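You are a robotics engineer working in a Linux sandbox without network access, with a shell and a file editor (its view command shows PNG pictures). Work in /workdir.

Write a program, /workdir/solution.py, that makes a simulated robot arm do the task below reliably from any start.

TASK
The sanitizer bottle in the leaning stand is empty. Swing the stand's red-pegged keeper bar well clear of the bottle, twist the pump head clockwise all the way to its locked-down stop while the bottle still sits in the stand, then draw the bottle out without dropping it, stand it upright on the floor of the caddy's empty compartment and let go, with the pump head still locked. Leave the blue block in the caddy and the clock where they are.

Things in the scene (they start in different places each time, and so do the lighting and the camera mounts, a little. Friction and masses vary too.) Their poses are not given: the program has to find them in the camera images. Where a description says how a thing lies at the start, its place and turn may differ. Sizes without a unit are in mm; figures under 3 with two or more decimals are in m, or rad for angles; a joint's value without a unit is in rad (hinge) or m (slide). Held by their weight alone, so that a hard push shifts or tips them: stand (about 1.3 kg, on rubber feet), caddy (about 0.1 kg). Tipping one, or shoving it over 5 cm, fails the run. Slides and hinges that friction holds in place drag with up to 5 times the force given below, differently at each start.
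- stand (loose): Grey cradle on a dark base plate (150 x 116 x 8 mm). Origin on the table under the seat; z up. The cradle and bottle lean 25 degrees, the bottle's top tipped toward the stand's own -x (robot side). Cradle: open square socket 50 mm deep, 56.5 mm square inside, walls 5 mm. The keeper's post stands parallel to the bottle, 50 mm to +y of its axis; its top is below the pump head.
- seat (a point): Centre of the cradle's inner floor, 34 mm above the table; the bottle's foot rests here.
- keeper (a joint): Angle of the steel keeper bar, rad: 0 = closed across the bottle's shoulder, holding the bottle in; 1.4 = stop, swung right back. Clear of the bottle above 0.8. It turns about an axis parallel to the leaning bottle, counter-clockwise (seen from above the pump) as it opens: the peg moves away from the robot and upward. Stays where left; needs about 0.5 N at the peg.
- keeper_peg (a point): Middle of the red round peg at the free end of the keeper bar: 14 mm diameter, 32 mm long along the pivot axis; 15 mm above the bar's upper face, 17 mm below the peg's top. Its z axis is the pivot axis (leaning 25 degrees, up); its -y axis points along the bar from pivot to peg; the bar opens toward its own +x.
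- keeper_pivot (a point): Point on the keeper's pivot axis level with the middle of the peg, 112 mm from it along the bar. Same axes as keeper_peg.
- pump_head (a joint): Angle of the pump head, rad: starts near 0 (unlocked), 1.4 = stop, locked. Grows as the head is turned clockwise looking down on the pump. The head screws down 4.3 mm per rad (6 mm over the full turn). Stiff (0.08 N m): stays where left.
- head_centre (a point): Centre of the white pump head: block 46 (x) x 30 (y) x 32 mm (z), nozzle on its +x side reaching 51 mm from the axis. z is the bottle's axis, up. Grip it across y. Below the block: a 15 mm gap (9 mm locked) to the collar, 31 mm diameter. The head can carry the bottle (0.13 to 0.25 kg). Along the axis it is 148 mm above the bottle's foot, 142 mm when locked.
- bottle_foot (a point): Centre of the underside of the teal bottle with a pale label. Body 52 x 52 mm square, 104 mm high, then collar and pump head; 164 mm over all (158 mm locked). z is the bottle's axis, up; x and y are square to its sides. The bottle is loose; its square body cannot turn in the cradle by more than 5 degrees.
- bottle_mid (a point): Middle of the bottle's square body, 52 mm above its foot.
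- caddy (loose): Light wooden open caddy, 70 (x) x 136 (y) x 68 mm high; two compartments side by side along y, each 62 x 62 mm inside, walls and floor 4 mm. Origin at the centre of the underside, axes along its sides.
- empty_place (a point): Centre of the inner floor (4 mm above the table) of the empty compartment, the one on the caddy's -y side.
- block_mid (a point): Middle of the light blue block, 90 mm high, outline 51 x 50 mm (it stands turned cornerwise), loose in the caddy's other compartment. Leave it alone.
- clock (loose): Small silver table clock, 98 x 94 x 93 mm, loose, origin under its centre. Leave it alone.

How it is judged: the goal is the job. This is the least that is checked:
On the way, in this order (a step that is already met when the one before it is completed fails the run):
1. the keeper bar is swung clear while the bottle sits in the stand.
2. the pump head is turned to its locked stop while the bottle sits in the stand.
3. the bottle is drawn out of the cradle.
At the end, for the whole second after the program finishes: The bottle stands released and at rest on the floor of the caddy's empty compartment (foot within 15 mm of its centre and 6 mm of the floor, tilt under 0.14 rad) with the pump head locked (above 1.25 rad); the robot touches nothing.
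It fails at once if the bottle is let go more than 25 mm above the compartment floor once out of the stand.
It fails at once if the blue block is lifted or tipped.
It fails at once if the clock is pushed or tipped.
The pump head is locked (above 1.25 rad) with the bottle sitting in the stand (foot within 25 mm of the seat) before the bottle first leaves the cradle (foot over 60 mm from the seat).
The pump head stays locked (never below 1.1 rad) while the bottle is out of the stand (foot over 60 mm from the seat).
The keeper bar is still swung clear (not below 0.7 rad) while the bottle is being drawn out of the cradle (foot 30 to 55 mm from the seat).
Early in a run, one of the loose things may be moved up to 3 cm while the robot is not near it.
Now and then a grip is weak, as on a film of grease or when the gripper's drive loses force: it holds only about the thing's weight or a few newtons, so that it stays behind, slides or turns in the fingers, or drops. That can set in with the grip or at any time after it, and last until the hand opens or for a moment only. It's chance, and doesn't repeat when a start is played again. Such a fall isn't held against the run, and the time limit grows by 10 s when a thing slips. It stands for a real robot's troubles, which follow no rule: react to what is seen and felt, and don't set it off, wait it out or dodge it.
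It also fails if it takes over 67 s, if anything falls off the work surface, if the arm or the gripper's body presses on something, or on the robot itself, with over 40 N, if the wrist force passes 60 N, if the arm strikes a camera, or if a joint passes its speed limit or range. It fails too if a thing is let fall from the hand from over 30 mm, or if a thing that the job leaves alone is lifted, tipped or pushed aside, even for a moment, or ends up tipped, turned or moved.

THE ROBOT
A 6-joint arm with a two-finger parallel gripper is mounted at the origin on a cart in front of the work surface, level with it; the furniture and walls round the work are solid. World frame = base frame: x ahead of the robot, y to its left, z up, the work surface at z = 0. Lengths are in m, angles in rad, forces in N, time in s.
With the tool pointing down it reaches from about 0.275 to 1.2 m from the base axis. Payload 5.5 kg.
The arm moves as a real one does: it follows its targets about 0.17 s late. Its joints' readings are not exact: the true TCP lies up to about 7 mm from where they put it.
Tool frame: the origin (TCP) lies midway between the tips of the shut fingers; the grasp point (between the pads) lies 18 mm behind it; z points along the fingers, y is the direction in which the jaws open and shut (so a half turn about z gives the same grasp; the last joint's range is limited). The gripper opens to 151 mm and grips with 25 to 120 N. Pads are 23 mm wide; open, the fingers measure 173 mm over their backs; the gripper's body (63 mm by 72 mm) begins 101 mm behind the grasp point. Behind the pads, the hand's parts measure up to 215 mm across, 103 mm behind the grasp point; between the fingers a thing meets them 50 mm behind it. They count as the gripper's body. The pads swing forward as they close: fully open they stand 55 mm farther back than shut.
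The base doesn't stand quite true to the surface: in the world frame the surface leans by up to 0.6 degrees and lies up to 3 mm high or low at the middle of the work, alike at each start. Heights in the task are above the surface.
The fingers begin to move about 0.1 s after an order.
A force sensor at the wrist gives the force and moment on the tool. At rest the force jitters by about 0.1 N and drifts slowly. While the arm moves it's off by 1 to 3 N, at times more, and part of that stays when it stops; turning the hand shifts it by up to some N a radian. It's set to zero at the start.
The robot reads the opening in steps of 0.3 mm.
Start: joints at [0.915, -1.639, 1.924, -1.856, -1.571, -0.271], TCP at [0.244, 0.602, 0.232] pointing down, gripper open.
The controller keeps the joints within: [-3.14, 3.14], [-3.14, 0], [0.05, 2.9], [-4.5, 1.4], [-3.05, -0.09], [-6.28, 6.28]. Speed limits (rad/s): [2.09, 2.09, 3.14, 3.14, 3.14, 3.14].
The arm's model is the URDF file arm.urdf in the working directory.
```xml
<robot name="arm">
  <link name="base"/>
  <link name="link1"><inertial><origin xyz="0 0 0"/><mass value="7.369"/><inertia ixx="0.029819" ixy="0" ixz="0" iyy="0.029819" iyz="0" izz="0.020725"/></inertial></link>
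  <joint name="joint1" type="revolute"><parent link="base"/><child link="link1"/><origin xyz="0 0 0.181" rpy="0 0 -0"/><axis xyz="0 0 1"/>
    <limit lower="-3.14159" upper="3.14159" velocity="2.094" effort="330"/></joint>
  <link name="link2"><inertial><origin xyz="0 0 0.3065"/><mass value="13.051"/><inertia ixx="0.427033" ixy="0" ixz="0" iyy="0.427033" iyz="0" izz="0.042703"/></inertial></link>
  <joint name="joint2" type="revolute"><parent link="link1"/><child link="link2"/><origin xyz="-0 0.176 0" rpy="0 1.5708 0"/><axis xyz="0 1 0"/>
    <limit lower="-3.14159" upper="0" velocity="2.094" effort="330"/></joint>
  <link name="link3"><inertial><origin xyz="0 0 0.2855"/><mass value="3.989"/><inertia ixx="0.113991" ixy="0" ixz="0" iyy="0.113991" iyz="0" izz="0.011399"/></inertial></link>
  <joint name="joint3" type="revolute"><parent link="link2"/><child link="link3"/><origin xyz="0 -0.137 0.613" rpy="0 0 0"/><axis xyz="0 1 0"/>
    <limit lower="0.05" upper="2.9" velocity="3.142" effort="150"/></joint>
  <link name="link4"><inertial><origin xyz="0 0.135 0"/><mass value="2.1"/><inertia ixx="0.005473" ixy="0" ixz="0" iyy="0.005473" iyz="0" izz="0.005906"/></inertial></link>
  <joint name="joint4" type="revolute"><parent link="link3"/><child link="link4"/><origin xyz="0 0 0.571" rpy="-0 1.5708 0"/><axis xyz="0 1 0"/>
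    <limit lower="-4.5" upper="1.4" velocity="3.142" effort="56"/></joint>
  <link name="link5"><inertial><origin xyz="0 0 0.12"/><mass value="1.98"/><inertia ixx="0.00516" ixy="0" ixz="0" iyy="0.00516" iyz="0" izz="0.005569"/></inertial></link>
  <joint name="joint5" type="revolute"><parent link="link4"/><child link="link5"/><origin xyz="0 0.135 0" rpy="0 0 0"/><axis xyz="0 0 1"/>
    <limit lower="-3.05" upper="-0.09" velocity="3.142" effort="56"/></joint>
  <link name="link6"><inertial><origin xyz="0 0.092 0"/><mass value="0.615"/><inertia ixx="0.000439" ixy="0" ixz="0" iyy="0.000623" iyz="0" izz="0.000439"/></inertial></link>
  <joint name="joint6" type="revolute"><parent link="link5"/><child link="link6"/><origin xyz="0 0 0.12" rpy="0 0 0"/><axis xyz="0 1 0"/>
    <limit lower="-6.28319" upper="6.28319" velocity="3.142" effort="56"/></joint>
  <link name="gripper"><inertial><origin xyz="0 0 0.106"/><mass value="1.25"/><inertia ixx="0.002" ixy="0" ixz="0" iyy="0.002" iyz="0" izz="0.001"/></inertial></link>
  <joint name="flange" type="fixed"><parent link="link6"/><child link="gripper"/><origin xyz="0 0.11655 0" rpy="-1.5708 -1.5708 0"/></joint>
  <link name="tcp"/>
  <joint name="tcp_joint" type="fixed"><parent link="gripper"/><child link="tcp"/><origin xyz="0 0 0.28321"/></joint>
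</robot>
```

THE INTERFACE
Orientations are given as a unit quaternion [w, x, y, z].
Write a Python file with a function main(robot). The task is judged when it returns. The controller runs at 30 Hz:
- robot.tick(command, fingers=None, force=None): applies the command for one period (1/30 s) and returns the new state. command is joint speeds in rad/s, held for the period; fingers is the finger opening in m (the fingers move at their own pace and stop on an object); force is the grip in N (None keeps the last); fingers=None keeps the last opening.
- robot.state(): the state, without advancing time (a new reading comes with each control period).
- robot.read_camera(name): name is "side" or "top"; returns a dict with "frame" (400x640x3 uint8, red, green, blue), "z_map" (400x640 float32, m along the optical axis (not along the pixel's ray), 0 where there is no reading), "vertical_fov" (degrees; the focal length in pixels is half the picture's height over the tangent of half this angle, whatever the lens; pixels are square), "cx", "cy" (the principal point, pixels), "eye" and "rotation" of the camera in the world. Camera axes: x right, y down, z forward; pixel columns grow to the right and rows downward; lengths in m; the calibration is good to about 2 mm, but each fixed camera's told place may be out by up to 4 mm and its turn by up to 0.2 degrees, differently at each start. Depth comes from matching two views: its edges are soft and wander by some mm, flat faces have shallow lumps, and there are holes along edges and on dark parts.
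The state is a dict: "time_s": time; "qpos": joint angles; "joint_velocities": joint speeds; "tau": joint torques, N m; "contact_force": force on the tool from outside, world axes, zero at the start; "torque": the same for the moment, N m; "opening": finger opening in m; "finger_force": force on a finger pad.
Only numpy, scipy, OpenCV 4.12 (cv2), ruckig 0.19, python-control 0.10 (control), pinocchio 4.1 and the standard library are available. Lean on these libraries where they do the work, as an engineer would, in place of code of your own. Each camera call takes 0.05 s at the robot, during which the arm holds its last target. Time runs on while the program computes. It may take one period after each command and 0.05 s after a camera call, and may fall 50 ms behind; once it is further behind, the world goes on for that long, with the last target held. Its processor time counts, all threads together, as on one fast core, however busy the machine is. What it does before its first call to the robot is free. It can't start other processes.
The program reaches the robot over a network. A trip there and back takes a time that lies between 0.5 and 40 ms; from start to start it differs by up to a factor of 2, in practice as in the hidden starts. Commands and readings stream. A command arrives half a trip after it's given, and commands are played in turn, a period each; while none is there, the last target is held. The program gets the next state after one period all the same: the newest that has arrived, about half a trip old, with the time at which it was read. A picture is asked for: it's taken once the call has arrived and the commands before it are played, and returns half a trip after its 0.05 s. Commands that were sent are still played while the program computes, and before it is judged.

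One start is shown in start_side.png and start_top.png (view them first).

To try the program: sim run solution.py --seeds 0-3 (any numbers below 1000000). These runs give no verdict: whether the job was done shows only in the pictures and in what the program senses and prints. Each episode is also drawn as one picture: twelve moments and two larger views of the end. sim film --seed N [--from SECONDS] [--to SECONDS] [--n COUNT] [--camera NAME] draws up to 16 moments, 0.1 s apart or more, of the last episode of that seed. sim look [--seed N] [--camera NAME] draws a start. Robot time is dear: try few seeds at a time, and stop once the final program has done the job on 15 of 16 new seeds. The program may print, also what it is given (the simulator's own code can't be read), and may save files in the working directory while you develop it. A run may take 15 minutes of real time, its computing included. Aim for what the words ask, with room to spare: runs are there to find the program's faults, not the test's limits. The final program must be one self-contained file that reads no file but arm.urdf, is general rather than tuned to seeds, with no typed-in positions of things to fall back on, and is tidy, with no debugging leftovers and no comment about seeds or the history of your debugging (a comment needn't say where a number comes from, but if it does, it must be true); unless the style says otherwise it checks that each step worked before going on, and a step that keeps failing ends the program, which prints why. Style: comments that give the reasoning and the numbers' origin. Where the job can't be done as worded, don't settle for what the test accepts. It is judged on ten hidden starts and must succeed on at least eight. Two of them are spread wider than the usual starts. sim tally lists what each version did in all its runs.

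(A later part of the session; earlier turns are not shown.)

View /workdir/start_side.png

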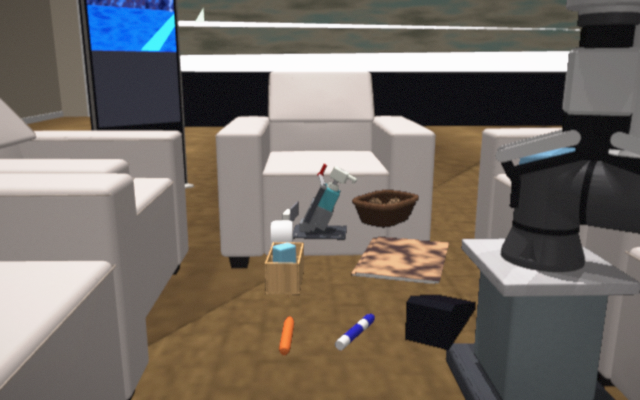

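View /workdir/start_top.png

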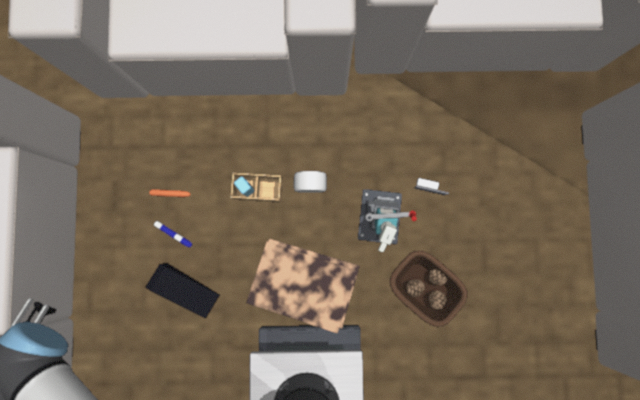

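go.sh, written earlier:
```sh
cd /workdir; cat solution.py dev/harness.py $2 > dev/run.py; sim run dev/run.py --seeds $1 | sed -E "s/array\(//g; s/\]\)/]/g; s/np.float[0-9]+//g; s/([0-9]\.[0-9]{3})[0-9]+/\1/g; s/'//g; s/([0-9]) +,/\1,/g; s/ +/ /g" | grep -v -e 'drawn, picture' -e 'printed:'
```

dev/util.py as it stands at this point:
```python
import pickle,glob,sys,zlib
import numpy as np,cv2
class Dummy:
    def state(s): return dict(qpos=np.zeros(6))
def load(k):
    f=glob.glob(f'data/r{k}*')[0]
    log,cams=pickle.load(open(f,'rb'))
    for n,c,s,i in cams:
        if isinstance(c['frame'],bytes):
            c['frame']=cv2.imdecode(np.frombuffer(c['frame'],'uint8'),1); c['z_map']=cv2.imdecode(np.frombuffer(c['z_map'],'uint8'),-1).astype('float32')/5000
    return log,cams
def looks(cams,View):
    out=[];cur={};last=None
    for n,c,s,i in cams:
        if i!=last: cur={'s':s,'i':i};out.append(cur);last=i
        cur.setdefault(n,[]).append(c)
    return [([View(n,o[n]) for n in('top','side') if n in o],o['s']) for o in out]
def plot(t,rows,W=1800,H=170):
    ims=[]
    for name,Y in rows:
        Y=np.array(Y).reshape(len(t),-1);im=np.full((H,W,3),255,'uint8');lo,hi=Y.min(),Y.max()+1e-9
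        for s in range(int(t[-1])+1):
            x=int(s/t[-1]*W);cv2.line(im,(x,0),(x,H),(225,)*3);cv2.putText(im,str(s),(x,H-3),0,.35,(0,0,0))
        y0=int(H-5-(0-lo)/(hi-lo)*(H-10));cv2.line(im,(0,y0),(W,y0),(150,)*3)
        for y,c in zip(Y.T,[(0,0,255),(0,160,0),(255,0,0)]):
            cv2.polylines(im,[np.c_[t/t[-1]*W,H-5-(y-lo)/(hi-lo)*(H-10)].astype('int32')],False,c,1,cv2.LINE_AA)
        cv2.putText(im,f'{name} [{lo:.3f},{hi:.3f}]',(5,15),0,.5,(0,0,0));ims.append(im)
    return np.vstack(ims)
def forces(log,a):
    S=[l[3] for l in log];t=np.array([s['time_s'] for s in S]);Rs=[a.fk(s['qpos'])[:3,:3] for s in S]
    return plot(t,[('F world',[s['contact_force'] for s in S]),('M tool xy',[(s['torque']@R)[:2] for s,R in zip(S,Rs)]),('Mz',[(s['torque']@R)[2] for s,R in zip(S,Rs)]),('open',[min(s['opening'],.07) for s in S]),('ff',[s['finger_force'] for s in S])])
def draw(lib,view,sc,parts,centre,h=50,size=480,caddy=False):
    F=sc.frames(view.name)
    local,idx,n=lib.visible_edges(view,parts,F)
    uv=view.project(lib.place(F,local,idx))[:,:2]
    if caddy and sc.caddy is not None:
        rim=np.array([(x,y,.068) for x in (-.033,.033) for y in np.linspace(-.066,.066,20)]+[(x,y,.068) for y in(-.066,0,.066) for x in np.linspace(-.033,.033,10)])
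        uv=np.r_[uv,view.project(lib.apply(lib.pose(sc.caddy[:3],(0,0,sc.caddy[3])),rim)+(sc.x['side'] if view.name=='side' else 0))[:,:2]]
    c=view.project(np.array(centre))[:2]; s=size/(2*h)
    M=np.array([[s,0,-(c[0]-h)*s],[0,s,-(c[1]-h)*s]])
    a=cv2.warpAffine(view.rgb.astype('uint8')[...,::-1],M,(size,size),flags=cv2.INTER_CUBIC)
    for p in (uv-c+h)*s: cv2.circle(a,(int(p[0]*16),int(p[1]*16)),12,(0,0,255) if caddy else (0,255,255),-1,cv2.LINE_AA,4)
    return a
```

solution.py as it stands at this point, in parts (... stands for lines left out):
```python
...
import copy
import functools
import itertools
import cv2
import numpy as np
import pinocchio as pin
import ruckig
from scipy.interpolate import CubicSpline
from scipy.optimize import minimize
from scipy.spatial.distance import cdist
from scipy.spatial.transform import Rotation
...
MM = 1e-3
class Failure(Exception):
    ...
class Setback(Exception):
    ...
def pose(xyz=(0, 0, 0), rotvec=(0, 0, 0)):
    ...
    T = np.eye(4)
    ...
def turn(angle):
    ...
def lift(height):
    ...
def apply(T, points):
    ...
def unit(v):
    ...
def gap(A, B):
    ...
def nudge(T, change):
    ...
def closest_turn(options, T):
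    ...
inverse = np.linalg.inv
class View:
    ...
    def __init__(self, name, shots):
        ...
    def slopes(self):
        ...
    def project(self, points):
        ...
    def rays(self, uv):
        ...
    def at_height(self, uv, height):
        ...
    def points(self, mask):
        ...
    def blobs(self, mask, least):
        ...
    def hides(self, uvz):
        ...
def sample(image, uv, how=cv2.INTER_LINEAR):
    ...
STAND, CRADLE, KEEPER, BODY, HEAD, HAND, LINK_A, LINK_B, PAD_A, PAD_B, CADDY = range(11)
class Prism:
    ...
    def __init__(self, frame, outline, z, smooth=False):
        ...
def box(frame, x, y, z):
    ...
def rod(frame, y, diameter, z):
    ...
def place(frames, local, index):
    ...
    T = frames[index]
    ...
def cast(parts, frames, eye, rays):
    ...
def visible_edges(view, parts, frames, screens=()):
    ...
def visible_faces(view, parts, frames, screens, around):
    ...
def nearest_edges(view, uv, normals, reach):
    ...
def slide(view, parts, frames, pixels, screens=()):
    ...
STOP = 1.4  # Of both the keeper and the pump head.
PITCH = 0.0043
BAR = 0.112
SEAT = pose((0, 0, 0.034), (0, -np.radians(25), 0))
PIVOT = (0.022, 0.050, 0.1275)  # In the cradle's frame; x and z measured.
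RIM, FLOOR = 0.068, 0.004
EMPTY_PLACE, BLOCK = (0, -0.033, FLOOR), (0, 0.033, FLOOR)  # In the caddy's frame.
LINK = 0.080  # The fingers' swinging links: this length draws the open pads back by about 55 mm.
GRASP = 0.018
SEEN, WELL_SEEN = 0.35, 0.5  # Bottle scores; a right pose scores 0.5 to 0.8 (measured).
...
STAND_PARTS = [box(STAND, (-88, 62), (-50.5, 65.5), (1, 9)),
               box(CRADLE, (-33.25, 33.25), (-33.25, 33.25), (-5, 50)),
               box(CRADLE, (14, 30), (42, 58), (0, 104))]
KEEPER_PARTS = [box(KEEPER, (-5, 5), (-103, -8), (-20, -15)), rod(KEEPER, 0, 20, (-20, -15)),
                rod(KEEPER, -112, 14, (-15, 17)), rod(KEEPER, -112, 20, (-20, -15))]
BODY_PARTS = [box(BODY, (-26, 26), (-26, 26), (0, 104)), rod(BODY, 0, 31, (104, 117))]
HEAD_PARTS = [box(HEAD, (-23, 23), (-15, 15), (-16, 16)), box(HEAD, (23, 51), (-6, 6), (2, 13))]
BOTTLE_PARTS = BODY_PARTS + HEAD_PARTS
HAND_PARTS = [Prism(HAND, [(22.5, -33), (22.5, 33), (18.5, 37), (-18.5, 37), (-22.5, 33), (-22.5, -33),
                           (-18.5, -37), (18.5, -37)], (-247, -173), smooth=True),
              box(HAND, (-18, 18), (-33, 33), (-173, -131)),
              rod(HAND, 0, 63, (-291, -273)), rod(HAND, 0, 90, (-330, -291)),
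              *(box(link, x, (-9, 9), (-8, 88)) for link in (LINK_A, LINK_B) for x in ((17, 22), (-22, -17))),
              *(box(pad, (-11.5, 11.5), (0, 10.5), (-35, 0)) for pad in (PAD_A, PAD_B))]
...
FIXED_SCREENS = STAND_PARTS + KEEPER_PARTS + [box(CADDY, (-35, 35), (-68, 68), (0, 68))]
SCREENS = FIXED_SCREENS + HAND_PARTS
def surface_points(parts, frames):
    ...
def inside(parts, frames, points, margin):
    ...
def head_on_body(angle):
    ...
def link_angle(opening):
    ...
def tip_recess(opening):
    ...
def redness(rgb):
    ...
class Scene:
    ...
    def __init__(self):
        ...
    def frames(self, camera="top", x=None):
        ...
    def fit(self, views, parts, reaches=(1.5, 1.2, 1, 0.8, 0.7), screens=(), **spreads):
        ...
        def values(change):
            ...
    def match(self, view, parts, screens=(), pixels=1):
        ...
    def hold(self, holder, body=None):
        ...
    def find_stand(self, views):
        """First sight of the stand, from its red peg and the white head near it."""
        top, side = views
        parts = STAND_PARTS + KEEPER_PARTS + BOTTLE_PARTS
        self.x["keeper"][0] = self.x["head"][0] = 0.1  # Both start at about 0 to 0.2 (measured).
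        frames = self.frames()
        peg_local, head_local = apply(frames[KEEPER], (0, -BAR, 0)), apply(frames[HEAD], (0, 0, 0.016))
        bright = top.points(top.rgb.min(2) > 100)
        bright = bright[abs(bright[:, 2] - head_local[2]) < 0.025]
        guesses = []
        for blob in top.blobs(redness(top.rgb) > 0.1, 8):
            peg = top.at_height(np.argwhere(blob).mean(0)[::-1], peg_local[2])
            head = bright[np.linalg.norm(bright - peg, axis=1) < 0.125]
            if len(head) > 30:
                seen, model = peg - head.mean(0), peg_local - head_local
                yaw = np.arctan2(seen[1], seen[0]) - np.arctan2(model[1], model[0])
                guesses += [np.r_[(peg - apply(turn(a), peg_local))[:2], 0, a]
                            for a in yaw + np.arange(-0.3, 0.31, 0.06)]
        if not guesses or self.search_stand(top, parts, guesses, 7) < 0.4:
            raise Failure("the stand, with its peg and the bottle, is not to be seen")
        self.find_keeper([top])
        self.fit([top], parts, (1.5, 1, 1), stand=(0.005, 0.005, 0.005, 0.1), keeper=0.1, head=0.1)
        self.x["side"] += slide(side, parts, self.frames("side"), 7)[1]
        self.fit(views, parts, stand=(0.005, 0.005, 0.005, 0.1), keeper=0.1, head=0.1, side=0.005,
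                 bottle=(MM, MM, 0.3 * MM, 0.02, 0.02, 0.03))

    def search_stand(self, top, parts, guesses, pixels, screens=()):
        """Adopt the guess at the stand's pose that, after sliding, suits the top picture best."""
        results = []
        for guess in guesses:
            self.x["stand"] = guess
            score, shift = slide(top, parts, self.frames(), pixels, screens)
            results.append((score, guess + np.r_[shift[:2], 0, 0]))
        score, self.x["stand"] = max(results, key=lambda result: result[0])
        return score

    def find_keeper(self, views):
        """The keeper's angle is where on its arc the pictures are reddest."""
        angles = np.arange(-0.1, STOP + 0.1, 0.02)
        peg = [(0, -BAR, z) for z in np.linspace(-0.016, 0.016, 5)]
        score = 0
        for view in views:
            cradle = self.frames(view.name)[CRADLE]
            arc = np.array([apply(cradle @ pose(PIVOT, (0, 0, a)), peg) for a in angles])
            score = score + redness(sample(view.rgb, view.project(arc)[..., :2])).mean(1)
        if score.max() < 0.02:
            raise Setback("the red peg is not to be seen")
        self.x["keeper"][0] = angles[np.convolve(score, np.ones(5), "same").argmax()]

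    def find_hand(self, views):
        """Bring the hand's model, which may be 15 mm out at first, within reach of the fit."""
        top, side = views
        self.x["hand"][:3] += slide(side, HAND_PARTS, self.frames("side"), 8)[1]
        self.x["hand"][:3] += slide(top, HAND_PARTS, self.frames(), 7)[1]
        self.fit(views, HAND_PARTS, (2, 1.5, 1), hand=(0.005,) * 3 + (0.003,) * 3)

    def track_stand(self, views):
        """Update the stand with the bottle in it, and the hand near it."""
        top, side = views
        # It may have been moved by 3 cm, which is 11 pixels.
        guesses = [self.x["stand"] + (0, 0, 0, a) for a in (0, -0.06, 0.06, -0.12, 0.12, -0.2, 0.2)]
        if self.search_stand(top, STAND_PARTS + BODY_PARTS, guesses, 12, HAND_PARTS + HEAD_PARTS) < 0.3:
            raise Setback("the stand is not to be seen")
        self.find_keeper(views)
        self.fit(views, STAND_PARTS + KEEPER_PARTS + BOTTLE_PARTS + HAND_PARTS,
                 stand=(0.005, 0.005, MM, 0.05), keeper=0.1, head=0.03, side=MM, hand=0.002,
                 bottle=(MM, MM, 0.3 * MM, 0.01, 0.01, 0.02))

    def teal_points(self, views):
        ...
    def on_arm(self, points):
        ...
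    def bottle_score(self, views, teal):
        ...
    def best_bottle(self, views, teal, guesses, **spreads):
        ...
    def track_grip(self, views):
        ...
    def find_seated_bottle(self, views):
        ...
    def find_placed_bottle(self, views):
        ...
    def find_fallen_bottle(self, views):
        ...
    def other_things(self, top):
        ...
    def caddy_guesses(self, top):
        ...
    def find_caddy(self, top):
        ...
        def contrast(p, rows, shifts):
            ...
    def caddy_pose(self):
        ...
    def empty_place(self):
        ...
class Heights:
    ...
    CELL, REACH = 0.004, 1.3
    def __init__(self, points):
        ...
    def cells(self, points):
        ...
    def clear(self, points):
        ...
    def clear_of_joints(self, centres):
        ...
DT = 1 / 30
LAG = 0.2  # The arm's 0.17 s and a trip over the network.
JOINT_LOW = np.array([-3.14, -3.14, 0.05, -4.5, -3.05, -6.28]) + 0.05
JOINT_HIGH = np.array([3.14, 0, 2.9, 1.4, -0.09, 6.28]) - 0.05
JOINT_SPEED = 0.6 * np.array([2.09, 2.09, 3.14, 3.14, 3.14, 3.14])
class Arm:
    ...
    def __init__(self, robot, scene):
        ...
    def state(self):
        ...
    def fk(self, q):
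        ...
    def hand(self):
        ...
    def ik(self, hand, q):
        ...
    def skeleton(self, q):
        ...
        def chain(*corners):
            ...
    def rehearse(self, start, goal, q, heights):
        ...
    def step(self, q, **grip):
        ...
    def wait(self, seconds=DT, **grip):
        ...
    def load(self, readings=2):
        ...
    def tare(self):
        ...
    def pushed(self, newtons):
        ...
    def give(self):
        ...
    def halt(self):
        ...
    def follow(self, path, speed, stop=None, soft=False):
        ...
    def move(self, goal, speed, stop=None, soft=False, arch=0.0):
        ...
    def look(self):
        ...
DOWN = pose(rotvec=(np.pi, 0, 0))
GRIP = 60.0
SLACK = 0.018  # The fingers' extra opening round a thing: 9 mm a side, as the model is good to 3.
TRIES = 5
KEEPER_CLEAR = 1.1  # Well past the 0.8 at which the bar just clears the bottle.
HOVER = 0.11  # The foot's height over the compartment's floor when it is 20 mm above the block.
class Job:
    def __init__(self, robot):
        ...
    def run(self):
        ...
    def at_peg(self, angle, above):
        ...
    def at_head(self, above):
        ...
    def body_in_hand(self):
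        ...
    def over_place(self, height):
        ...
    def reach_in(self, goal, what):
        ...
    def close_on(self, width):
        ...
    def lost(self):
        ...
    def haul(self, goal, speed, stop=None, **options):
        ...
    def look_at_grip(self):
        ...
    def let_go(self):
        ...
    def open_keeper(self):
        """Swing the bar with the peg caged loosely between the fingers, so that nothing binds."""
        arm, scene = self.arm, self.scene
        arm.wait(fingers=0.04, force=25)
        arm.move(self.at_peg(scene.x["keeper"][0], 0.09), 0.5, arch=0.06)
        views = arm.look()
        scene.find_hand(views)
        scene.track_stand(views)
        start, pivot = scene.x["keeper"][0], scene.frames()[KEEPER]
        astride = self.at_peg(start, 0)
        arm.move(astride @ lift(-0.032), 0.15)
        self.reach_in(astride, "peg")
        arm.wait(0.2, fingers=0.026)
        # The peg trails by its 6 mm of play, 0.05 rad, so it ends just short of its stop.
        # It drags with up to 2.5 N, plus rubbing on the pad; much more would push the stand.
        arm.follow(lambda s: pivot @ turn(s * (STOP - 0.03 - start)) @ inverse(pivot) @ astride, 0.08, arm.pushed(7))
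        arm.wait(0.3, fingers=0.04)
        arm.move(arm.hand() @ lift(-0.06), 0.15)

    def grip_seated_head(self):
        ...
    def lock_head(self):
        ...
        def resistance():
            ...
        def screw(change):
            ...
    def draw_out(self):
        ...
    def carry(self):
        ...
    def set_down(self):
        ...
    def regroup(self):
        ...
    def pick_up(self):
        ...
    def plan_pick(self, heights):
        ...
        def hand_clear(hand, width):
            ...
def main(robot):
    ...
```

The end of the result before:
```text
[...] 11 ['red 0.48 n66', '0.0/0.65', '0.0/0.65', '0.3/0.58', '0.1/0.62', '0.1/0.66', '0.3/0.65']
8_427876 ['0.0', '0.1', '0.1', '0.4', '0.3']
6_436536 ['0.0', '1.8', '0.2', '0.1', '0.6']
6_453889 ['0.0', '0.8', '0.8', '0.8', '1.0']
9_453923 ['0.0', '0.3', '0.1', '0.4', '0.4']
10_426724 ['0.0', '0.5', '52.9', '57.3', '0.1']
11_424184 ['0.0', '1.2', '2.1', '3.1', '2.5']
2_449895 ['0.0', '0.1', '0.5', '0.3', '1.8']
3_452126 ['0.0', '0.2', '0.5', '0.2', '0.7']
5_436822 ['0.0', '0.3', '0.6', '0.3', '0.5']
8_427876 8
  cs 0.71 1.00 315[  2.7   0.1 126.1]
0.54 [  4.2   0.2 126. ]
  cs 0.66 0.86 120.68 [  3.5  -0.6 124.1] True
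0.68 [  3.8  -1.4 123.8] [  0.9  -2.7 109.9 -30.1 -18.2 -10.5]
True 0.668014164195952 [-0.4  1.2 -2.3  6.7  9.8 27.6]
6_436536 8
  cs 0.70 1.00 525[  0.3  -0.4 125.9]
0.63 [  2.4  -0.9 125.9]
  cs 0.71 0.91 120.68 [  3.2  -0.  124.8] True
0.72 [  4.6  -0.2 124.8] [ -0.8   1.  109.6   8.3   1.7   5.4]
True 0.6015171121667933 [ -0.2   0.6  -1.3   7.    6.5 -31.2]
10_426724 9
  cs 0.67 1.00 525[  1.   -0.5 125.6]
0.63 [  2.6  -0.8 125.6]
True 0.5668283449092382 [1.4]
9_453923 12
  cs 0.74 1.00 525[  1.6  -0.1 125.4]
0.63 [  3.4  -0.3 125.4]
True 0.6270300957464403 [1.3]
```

```bash
cd /workdir; cat > dev/t11.py <<'E'
import sys;sys.path.insert(0,'.')
import solution as lib,copy
from solution import *
from util import *
np.set_printoptions(precision=1,suppress=True,linewidth=200)
rng=np.random.default_rng(0);ims=[]
for k in '10_426724 11_424184 8_427876 6_436536 6_453889 9_453923 2_449895 3_452126 5_436822'.split():
    L=looks(load(k)[1],View);out=[];s0=Scene();s0.find_stand(L[0][0]);s0.find_caddy(L[0][0][0])
    for n in range(12):
        sc=copy.deepcopy(s0);a=Arm(Dummy(),sc)
        if n:
            t=rng.uniform(0,7);d=np.r_[.03*np.cos(t),.03*np.sin(t),0,rng.uniform(-.2,.2)];sc.x['stand']+=d;sc.caddy+=d
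        V,s=L[1];sc.tool=a.fk(s['qpos']);sc.opening=s['opening'];sc.find_hand(V)
        try: sc.track_stand(V)
        except Setback as e: print(e)
        ok=sc.find_caddy(L[2][0][0])
        x=np.r_[sc.x['stand'],sc.caddy[:2],sc.x['keeper'],sc.x['head']]*1000
        if not n:x0=x
        if (abs(x-x0)>[2,2,2,30,2,2,30,80]).any() or not ok: print(k,ok,d*1000,x-x0);ims.append(draw(lib,V[0],sc,STAND_PARTS+BODY_PARTS,sc.x['stand'][:3]))
if ims: cv2.imwrite('dev/z.png',np.hstack(ims[:4]))
E
OMP_NUM_THREADS=1 python dev/t11.py
```

View /workdir/dev/z.png

```text
10_426724 True [ -7.5 -29.    0.  -92.1] [-40.7   8.1   0.1 -45.6  -0.1  -0.  355.   -4.5]
10_426724 True [ 24.9 -16.7   0.  165.1] [ -7.1   4.2   0.3 -23.4   0.   -0.   90.4  -1.1]
10_426724 True [-13.5 -26.8   0.   91.8] [-46.1   4.2   0.4 308.2  -0.   -0.  230.2  -5.7]
10_426724 True [-23.6 -18.5   0.  174. ] [-57.    8.5   0.4 298.4  -0.    0.  342.4  -6.5]
10_426724 True [  11.5  -27.7    0.  -129.7] [ -8.7   4.8   0.2 -48.1  -0.   -0.  110.3   1.3]
10_426724 True [-15.1  25.9   0.  -30.9] [-50.7  -1.4   0.1 148.5  -0.1   0.  345.   -5.8]
11_424184 True [-29.   -7.7   0.  155.8] [-42.9 -18.9   0.3 -14.    0.1  -0.  479.6   1. ]
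6_436536 True [ -9.1 -28.6   0.  170.9] [-37.9   5.9   0.1 -19.4  -0.1   0.  303.4 -10.6]
2_449895 True [-13.   27.    0.  -34.8] [-43.2   1.6   0.7 194.5  -0.    0.1 302.1   2.7]
```

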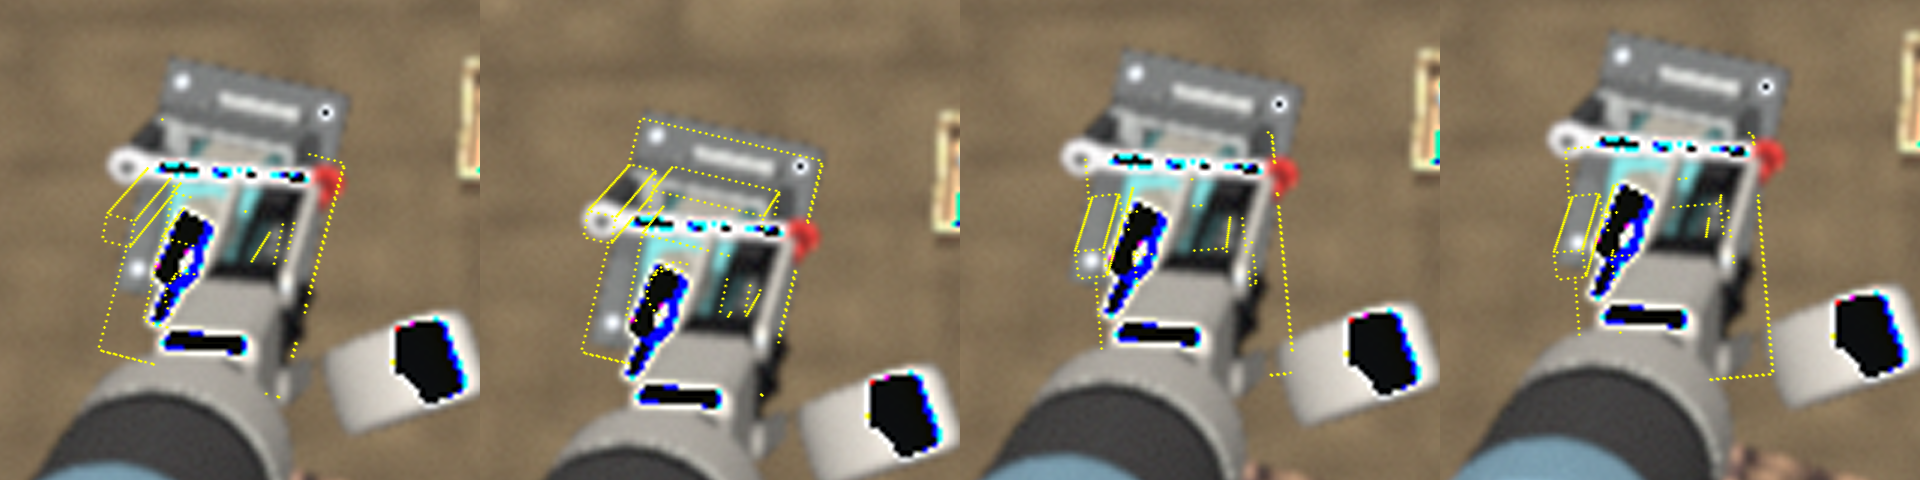

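```bash
cd /workdir; python - <<'E'
s=open('solution.py').read()
def rep(a,b,n=1):
    global s
    assert a in s,a
    s=s.replace(a,b)
a=s.index("    def search_stand(");b=s.index("    def find_keeper(")
s=s[:a]+'''    def search_stand(self, views, parts, guesses, pixels, screens=()):
        """Slide each guess at the stand's pose over the top picture; adopt the one that suits all views best."""
        def slid(guess):
            self.x["stand"] = guess
            score, shift = slide(views[0], parts, self.frames(), pixels, screens)
            return score, guess + np.r_[shift[:2], 0, 0]

        def judged(guess):
            self.x["stand"] = guess
            return np.mean([self.match(view, parts, screens) for view in views]), guess

        shortlist = sorted(map(slid, guesses), key=lambda result: -result[0])[:10]
        score, self.x["stand"] = max((judged(guess) for _, guess in shortlist), key=lambda result: result[0])
        return score

'''+s[b:]
rep("self.search_stand(top, parts, guesses, 7)","self.search_stand([top], parts, guesses, 7)")
a=s.index("        top, side = views\n        # It may have been moved");b=s.index('            raise Setback("the stand is not')
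s=s[:a]+'''        # It may have been moved by 3 cm. What the hand hides of it depends on where it is, so the
        # search slides short ways from several starts.
        starts = (0, -0.022, 0.022)
        guesses = [self.x["stand"] + (x, y, 0, a) for x in starts for y in starts for a in (0, -0.09, 0.09, -0.18, 0.18)]
        if self.search_stand(views, STAND_PARTS + KEEPER_PARTS + BOTTLE_PARTS, guesses, 5, HAND_PARTS) < 0.35:
'''+s[b:]
rep('self.at_peg(scene.x["keeper"][0], 0.09)','self.at_peg(scene.x["keeper"][0], 0.12)')
rep('''        arm.wait(0.3, fingers=0.04)
''','''        scene.x["keeper"][0] = STOP - 0.09  # To be checked by the next look.
        arm.wait(0.3, fingers=0.04)
''')
open('solution.py','w').write(s)
E
sed -i "s/view.rgb.astype('uint8')/view.rgb.clip(0,255).astype('uint8')/" dev/util.py; time OMP_NUM_THREADS=1 python dev/t11.py; OMP_NUM_THREADS=1 python dev/t9.py | head -12 | cut -c1-110
```

```text
11_424184 True [-11.8 -27.6   0.  -46.5] [ -0.2   1.8   0.2  16.3   0.2   0.  -34.4   9.2]
11_424184 True [  3.2 -29.8   0.  -44.4] [  0.1   1.9   0.2  14.8   0.2   0.  -32.2   8.8]
11_424184 True [-15.7 -25.5   0.  -64.8] [  0.2   1.3   0.2   9.5  -0.   -0.  -33.2   3. ]
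0 ['red 0.48 n49', '0.0/0.51', '0.1/0.51', '0.6/0.45', '0.5/0.48', '0.8/0.52', '0.5/0.47']
1 ['red 0.48 n61', '0.0/0.61', '0.0/0.61', '0.4/0.54', '0.2/0.57', '0.2/0.61', '0.2/0.60']
2 ['red 0.47 n64', '0.0/0.67', '0.0/0.68', '0.1/0.60', '0.1/0.65', '0.1/0.68', '0.2/0.64']
3 ['red 0.48 n48', '0.0/0.63', '0.1/0.63', '0.2/0.59', '0.1/0.61', '0.1/0.65', '0.1/0.61']
4 ['red 0.48 n66', '0.0/0.66', '0.0/0.67', '0.3/0.59', '0.1/0.63', '0.3/0.67', '0.2/0.65']
5 ['red 0.49 n56', '0.0/0.56', '0.2/0.58', '0.9/0.50', '0.2/0.56', '0.1/0.60', '0.1/0.54']
6 ['red 0.43 n51', '0.0/0.66', '0.1/0.66', '0.4/0.57', '0.6/0.63', '0.7/0.66', '0.5/0.66']
7 ['red 0.48 n55', '0.0/0.64', '0.1/0.65', '1.2/0.58', '0.1/0.63', '0.1/0.66', '0.0/0.59']
8 ['red 0.47 n52', '0.0/0.69', '0.0/0.69', '0.9/0.60', '0.4/0.66', '0.4/0.69', '0.3/0.67']
9 ['red 0.47 n49', '0.0/0.61', '0.0/0.60', '2.2/0.56', '0.5/0.58', '0.2/0.63', '0.6/0.57']
10 ['red 0.40 n52', '0.0/0.61', '0.0/0.61', '0.1/0.56', '0.1/0.56', '0.2/0.61', '0.1/0.61']
11 ['red 0.48 n66', '0.0/0.65', '0.0/0.65', '0.3/0.58', '0.1/0.62', '0.1/0.66', '0.3/0.65']

real	0m54.539s
user	0m54.022s
sys	0m0.317s
```

```bash
cd /workdir; bash dev/go.sh 20-25 | grep -v -e best_bottle -e saved
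```

```text
seed 20: ran (37.39 s, 2.56 s of it while the program computed)
 peaks (forces smoothed over 0.04 s; joint_speed as a share of its limit): {wrist_N: 9.59, joint_speed: 0.53}
 0.8 find_stand [ 0.643 -0.173 0.004 0.047] [0.026] [0.109]
 19.4 lock_head drag 0.08 keeper [1.307] [ 0.643 -0.173 0.004 0.048] [-0. 0.001 0.001 0.015 -0.01 -0.01 ]
 20.9 track_grip 0.52 [ 3.177 -0.254 124.696]
 25.6 track_grip 0.62 [ 2.594 -0.981 124.165]
 27.6 track_grip 0.64 [ 3.315 -1.097 124.084]
 32.9 set_down [-0.026 -0.031 0.374] [0.612 0.212 0.004 0.339]
 35.7 find_placed_bottle True [ 0.577 0.198 -1.227]
 35.7 Done: the bottle stands in the caddy with its head locked.
seed 21: ran (35.68 s, 2.2 s of it while the program computed)
 peaks (forces smoothed over 0.04 s; joint_speed as a share of its limit): {wrist_N: 10.05, joint_speed: 0.51}
 0.8 find_stand [ 0.605 0.112 0.004 -0.093] [0.074] [0.125]
 18.2 lock_head drag 0.10 keeper [1.298] [ 0.605 0.113 0.004 -0.088] [ 0.001 0.001 0. 0.005 0.008 -0.021]
 19.6 track_grip 0.56 [ -0.496 -1.181 125.422]
 23.9 track_grip 0.68 [ -0.943 -1.065 123.874]
 25.8 track_grip 0.68 [ -0.527 -1.107 124.115]
 30.9 set_down [-0.182 0.126 2.261] [ 0.537 -0.093 0.003 -0.277]
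 33.9 find_placed_bottle True [-2.756 0.5 -1.004]
 33.9 Done: the bottle stands in the caddy with its head locked.
seed 22: ran (36.82 s, 2.38 s of it while the program computed)
 peaks (forces smoothed over 0.04 s; joint_speed as a share of its limit): {wrist_N: 10.57, joint_speed: 0.54}
 0.8 find_stand [ 0.637 -0.166 -0.001 0.336] [0.179] [0.096]
 19.0 lock_head drag 0.09 keeper [1.335] [ 0.638 -0.166 -0.002 0.336] [ 0. 0.002 0.002 0.028 -0.014 -0.006]
 20.5 track_grip 0.58 [ 4.599 -0.118 126.013]
 25.0 track_grip 0.65 [ 6.317 -1.008 125.168]
 27.0 track_grip 0.67 [ 5.3 -1.568 124.457]
 32.3 set_down [-0.056 -0.053 0.729] [ 0.614 0.138 -0.001 0.233]
 35.1 find_placed_bottle True [-3.498 1.871 -0.701]
 35.1 Done: the bottle stands in the caddy with its head locked.
seed 23: ran (36.73 s, 2.25 s of it while the program computed)
 peaks (forces smoothed over 0.04 s; joint_speed as a share of its limit): {wrist_N: 8.49, joint_speed: 0.46}
 0.8 find_stand [0.557 0.216 0. 0.088] [0.156] [0.007]
 18.2 lock_head drag 0.10 keeper [1.296] [ 0.557 0.217 -0. 0.091] [ 0. 0.002 -0. 0.019 -0.002 -0.004]
 19.6 track_grip 0.61 [ 3.429 0.117 126.841]
 24.5 track_grip 0.7 [ 3.52 0.402 126.072]
 26.4 track_grip 0.7 [ 3.731 0.454 125.363]
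 32.0 set_down [-0.154 0.109 -2.391] [ 0.529 -0.159 0.001 -0.21 ]
 35.0 find_placed_bottle True [-0.591 0.902 -1.253]
 35.0 Done: the bottle stands in the caddy with its head locked.
seed 24: ran (38.08 s, 2.27 s of it while the program computed)
 peaks (forces smoothed over 0.04 s; joint_speed as a share of its limit): {wrist_N: 12.29, joint_speed: 0.53}
 0.8 find_stand [ 0.525 -0.246 -0.002 -0.435] [0.047] [0.16]
 19.8 lock_head drag 0.09 keeper [1.346] [ 0.526 -0.247 -0.002 -0.43 ] [ 0.001 -0. 0. -0.002 -0.007 -0.006]
 21.2 track_grip 0.68 [ 3.112 -0.314 124.555]
 26.2 track_grip 0.7 [ 0.83 -0.853 122.463]
 28.0 track_grip 0.75 [ 1.306 -1.428 122.985]
 33.6 set_down [-0.202 -0.021 -1.726] [ 0.514 0.248 0. -0.287]
 36.3 find_placed_bottle True [-3.347 0.122 -2.496]
 36.3 Done: the bottle stands in the caddy with its head locked.
seed 25: ran (36.76 s, 2.42 s of it while the program computed)
 peaks (forces smoothed over 0.04 s; joint_speed as a share of its limit): {wrist_N: 9.72, joint_speed: 0.49}
 0.8 find_stand [ 0.578 0.183 -0.006 0.063] [0.092] [0.095]
 18.4 lock_head drag 0.10 keeper [1.343] [ 0.578 0.183 -0.006 0.054] [ 0.001 0.002 0.001 0.022 -0.007 -0.008]
 19.9 track_grip 0.59 [ 2.481 -0.335 126.234]
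 24.6 track_grip 0.75 [ 1.826 0.296 126.029]
 26.5 track_grip 0.63 [ 3.36 0.474 126.074]
 31.9 set_down [-0.091 0.024 0.111] [ 0.493 -0.139 -0.005 0.2 ]
 35.0 find_placed_bottle True [-0.565 3.088 -1.37 ]
 35.0 Done: the bottle stands in the caddy with its head locked.
6 run
```

```bash
cd /workdir; cat > dev/t12.py <<'E'
import sys;sys.path.insert(0,'.')
import solution as lib,os
from solution import *
from util import *
np.set_printoptions(precision=1,suppress=True,linewidth=200)
rows=[]
for f in sorted(glob.glob('data/r*'),key=os.path.getmtime)[-int(sys.argv[1]):]:
    k=f[6:-4];log,cams=load(k);L=looks(cams,View);sc=Scene();a=Arm(Dummy(),sc)
    sc.find_stand(L[0][0]);sc.find_caddy(L[0][0][0]);c0=sc.caddy.copy();sc.x['keeper'][0]=1.3
    V,s=L[-1];sc.tool=a.fk(s['qpos']);sc.opening=s['opening'];sc.links=np.concatenate(a.skeleton(s['qpos'])[:3])[::2]
    ok=sc.find_caddy(V[0]);sc.find_placed_bottle(V);g=gap(sc.empty_place(),sc.frames()[BODY]);B=sc.frames()[BODY];mid=apply(B,(0,0,.1))
    sc.hold(None,pose(mid-(0,0,.1),(0,0,np.arctan2(B[1,0],B[0,0]))));sc.fit(V[:1],BOTTLE_PARTS,screens=SCREENS,bottle=(.003,.003,.001,1e-3,1e-3,.05))
    S=[l[3] for l in log];t=np.array([x['time_s'] for x in S]);F=np.array([x['contact_force'] for x in S]);op=np.array([x['opening'] for x in S]);te=t[(op<.035)][-1];m=(t>te-4.6)&(t<te-.9)
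    print(k,ok,(sc.caddy-c0)*1000,'free',g*1000,'upright',gap(sc.empty_place(),sc.frames()[BODY])[:3]*1000,'dF',np.ptp(F[m],axis=0))
    rows.append(np.vstack([draw(lib,x[0][0],sc,BOTTLE_PARTS[:1],sc.caddy[:3]+(0,0,.08),36,320,True) for x in (L[0],L[-1])]))
cv2.imwrite('dev/z.png',np.hstack(rows))
E
OMP_NUM_THREADS=1 python dev/t12.py 6
```

View /workdir/dev/z.png

```text
20_450551 True [-0.3  0.2  0.   0.4] free [ 0.4  0.4  0.4 -8.9 14.8 22.5] upright [1.9 1.6 0.5] dF [0.8 0.8 1.2]
21_457818 True [0.3 0.3 0.  3.6] free [  0.8  -1.2  -1.   11.6  -8.3 -20.5] upright [-0.6 -2.9 -1.1] dF [1.  0.8 1.1]
22_435056 True [ 0.1 -0.4  0.  -3.2] free [ 0.8  1.3  0.4 -1.5 -0.3 -7.1] upright [0.4 1.7 0.7] dF [1.1 0.8 1.1]
23_455224 True [-0.3 -0.9  0.  -7.2] free [ -1.9   0.8  -1.5   1.5   9.3 -24.2] upright [-0.9  0.2 -1.4] dF [0.9 0.8 1.2]
24_450786 True [0.2 0.1 0.  1.7] free [-3.5 -0.8 -3.3 -4.4  8.6 22. ] upright [-3.  -0.2 -3.1] dF [1.1 0.8 1. ]
25_433848 True [-0.3  0.2  0.   0.9] free [-0.   3.2 -0.6 27.  14.  -0.3] upright [ 2.1 -0.3 -0.4] dF [0.9 1.1 1.4]
```

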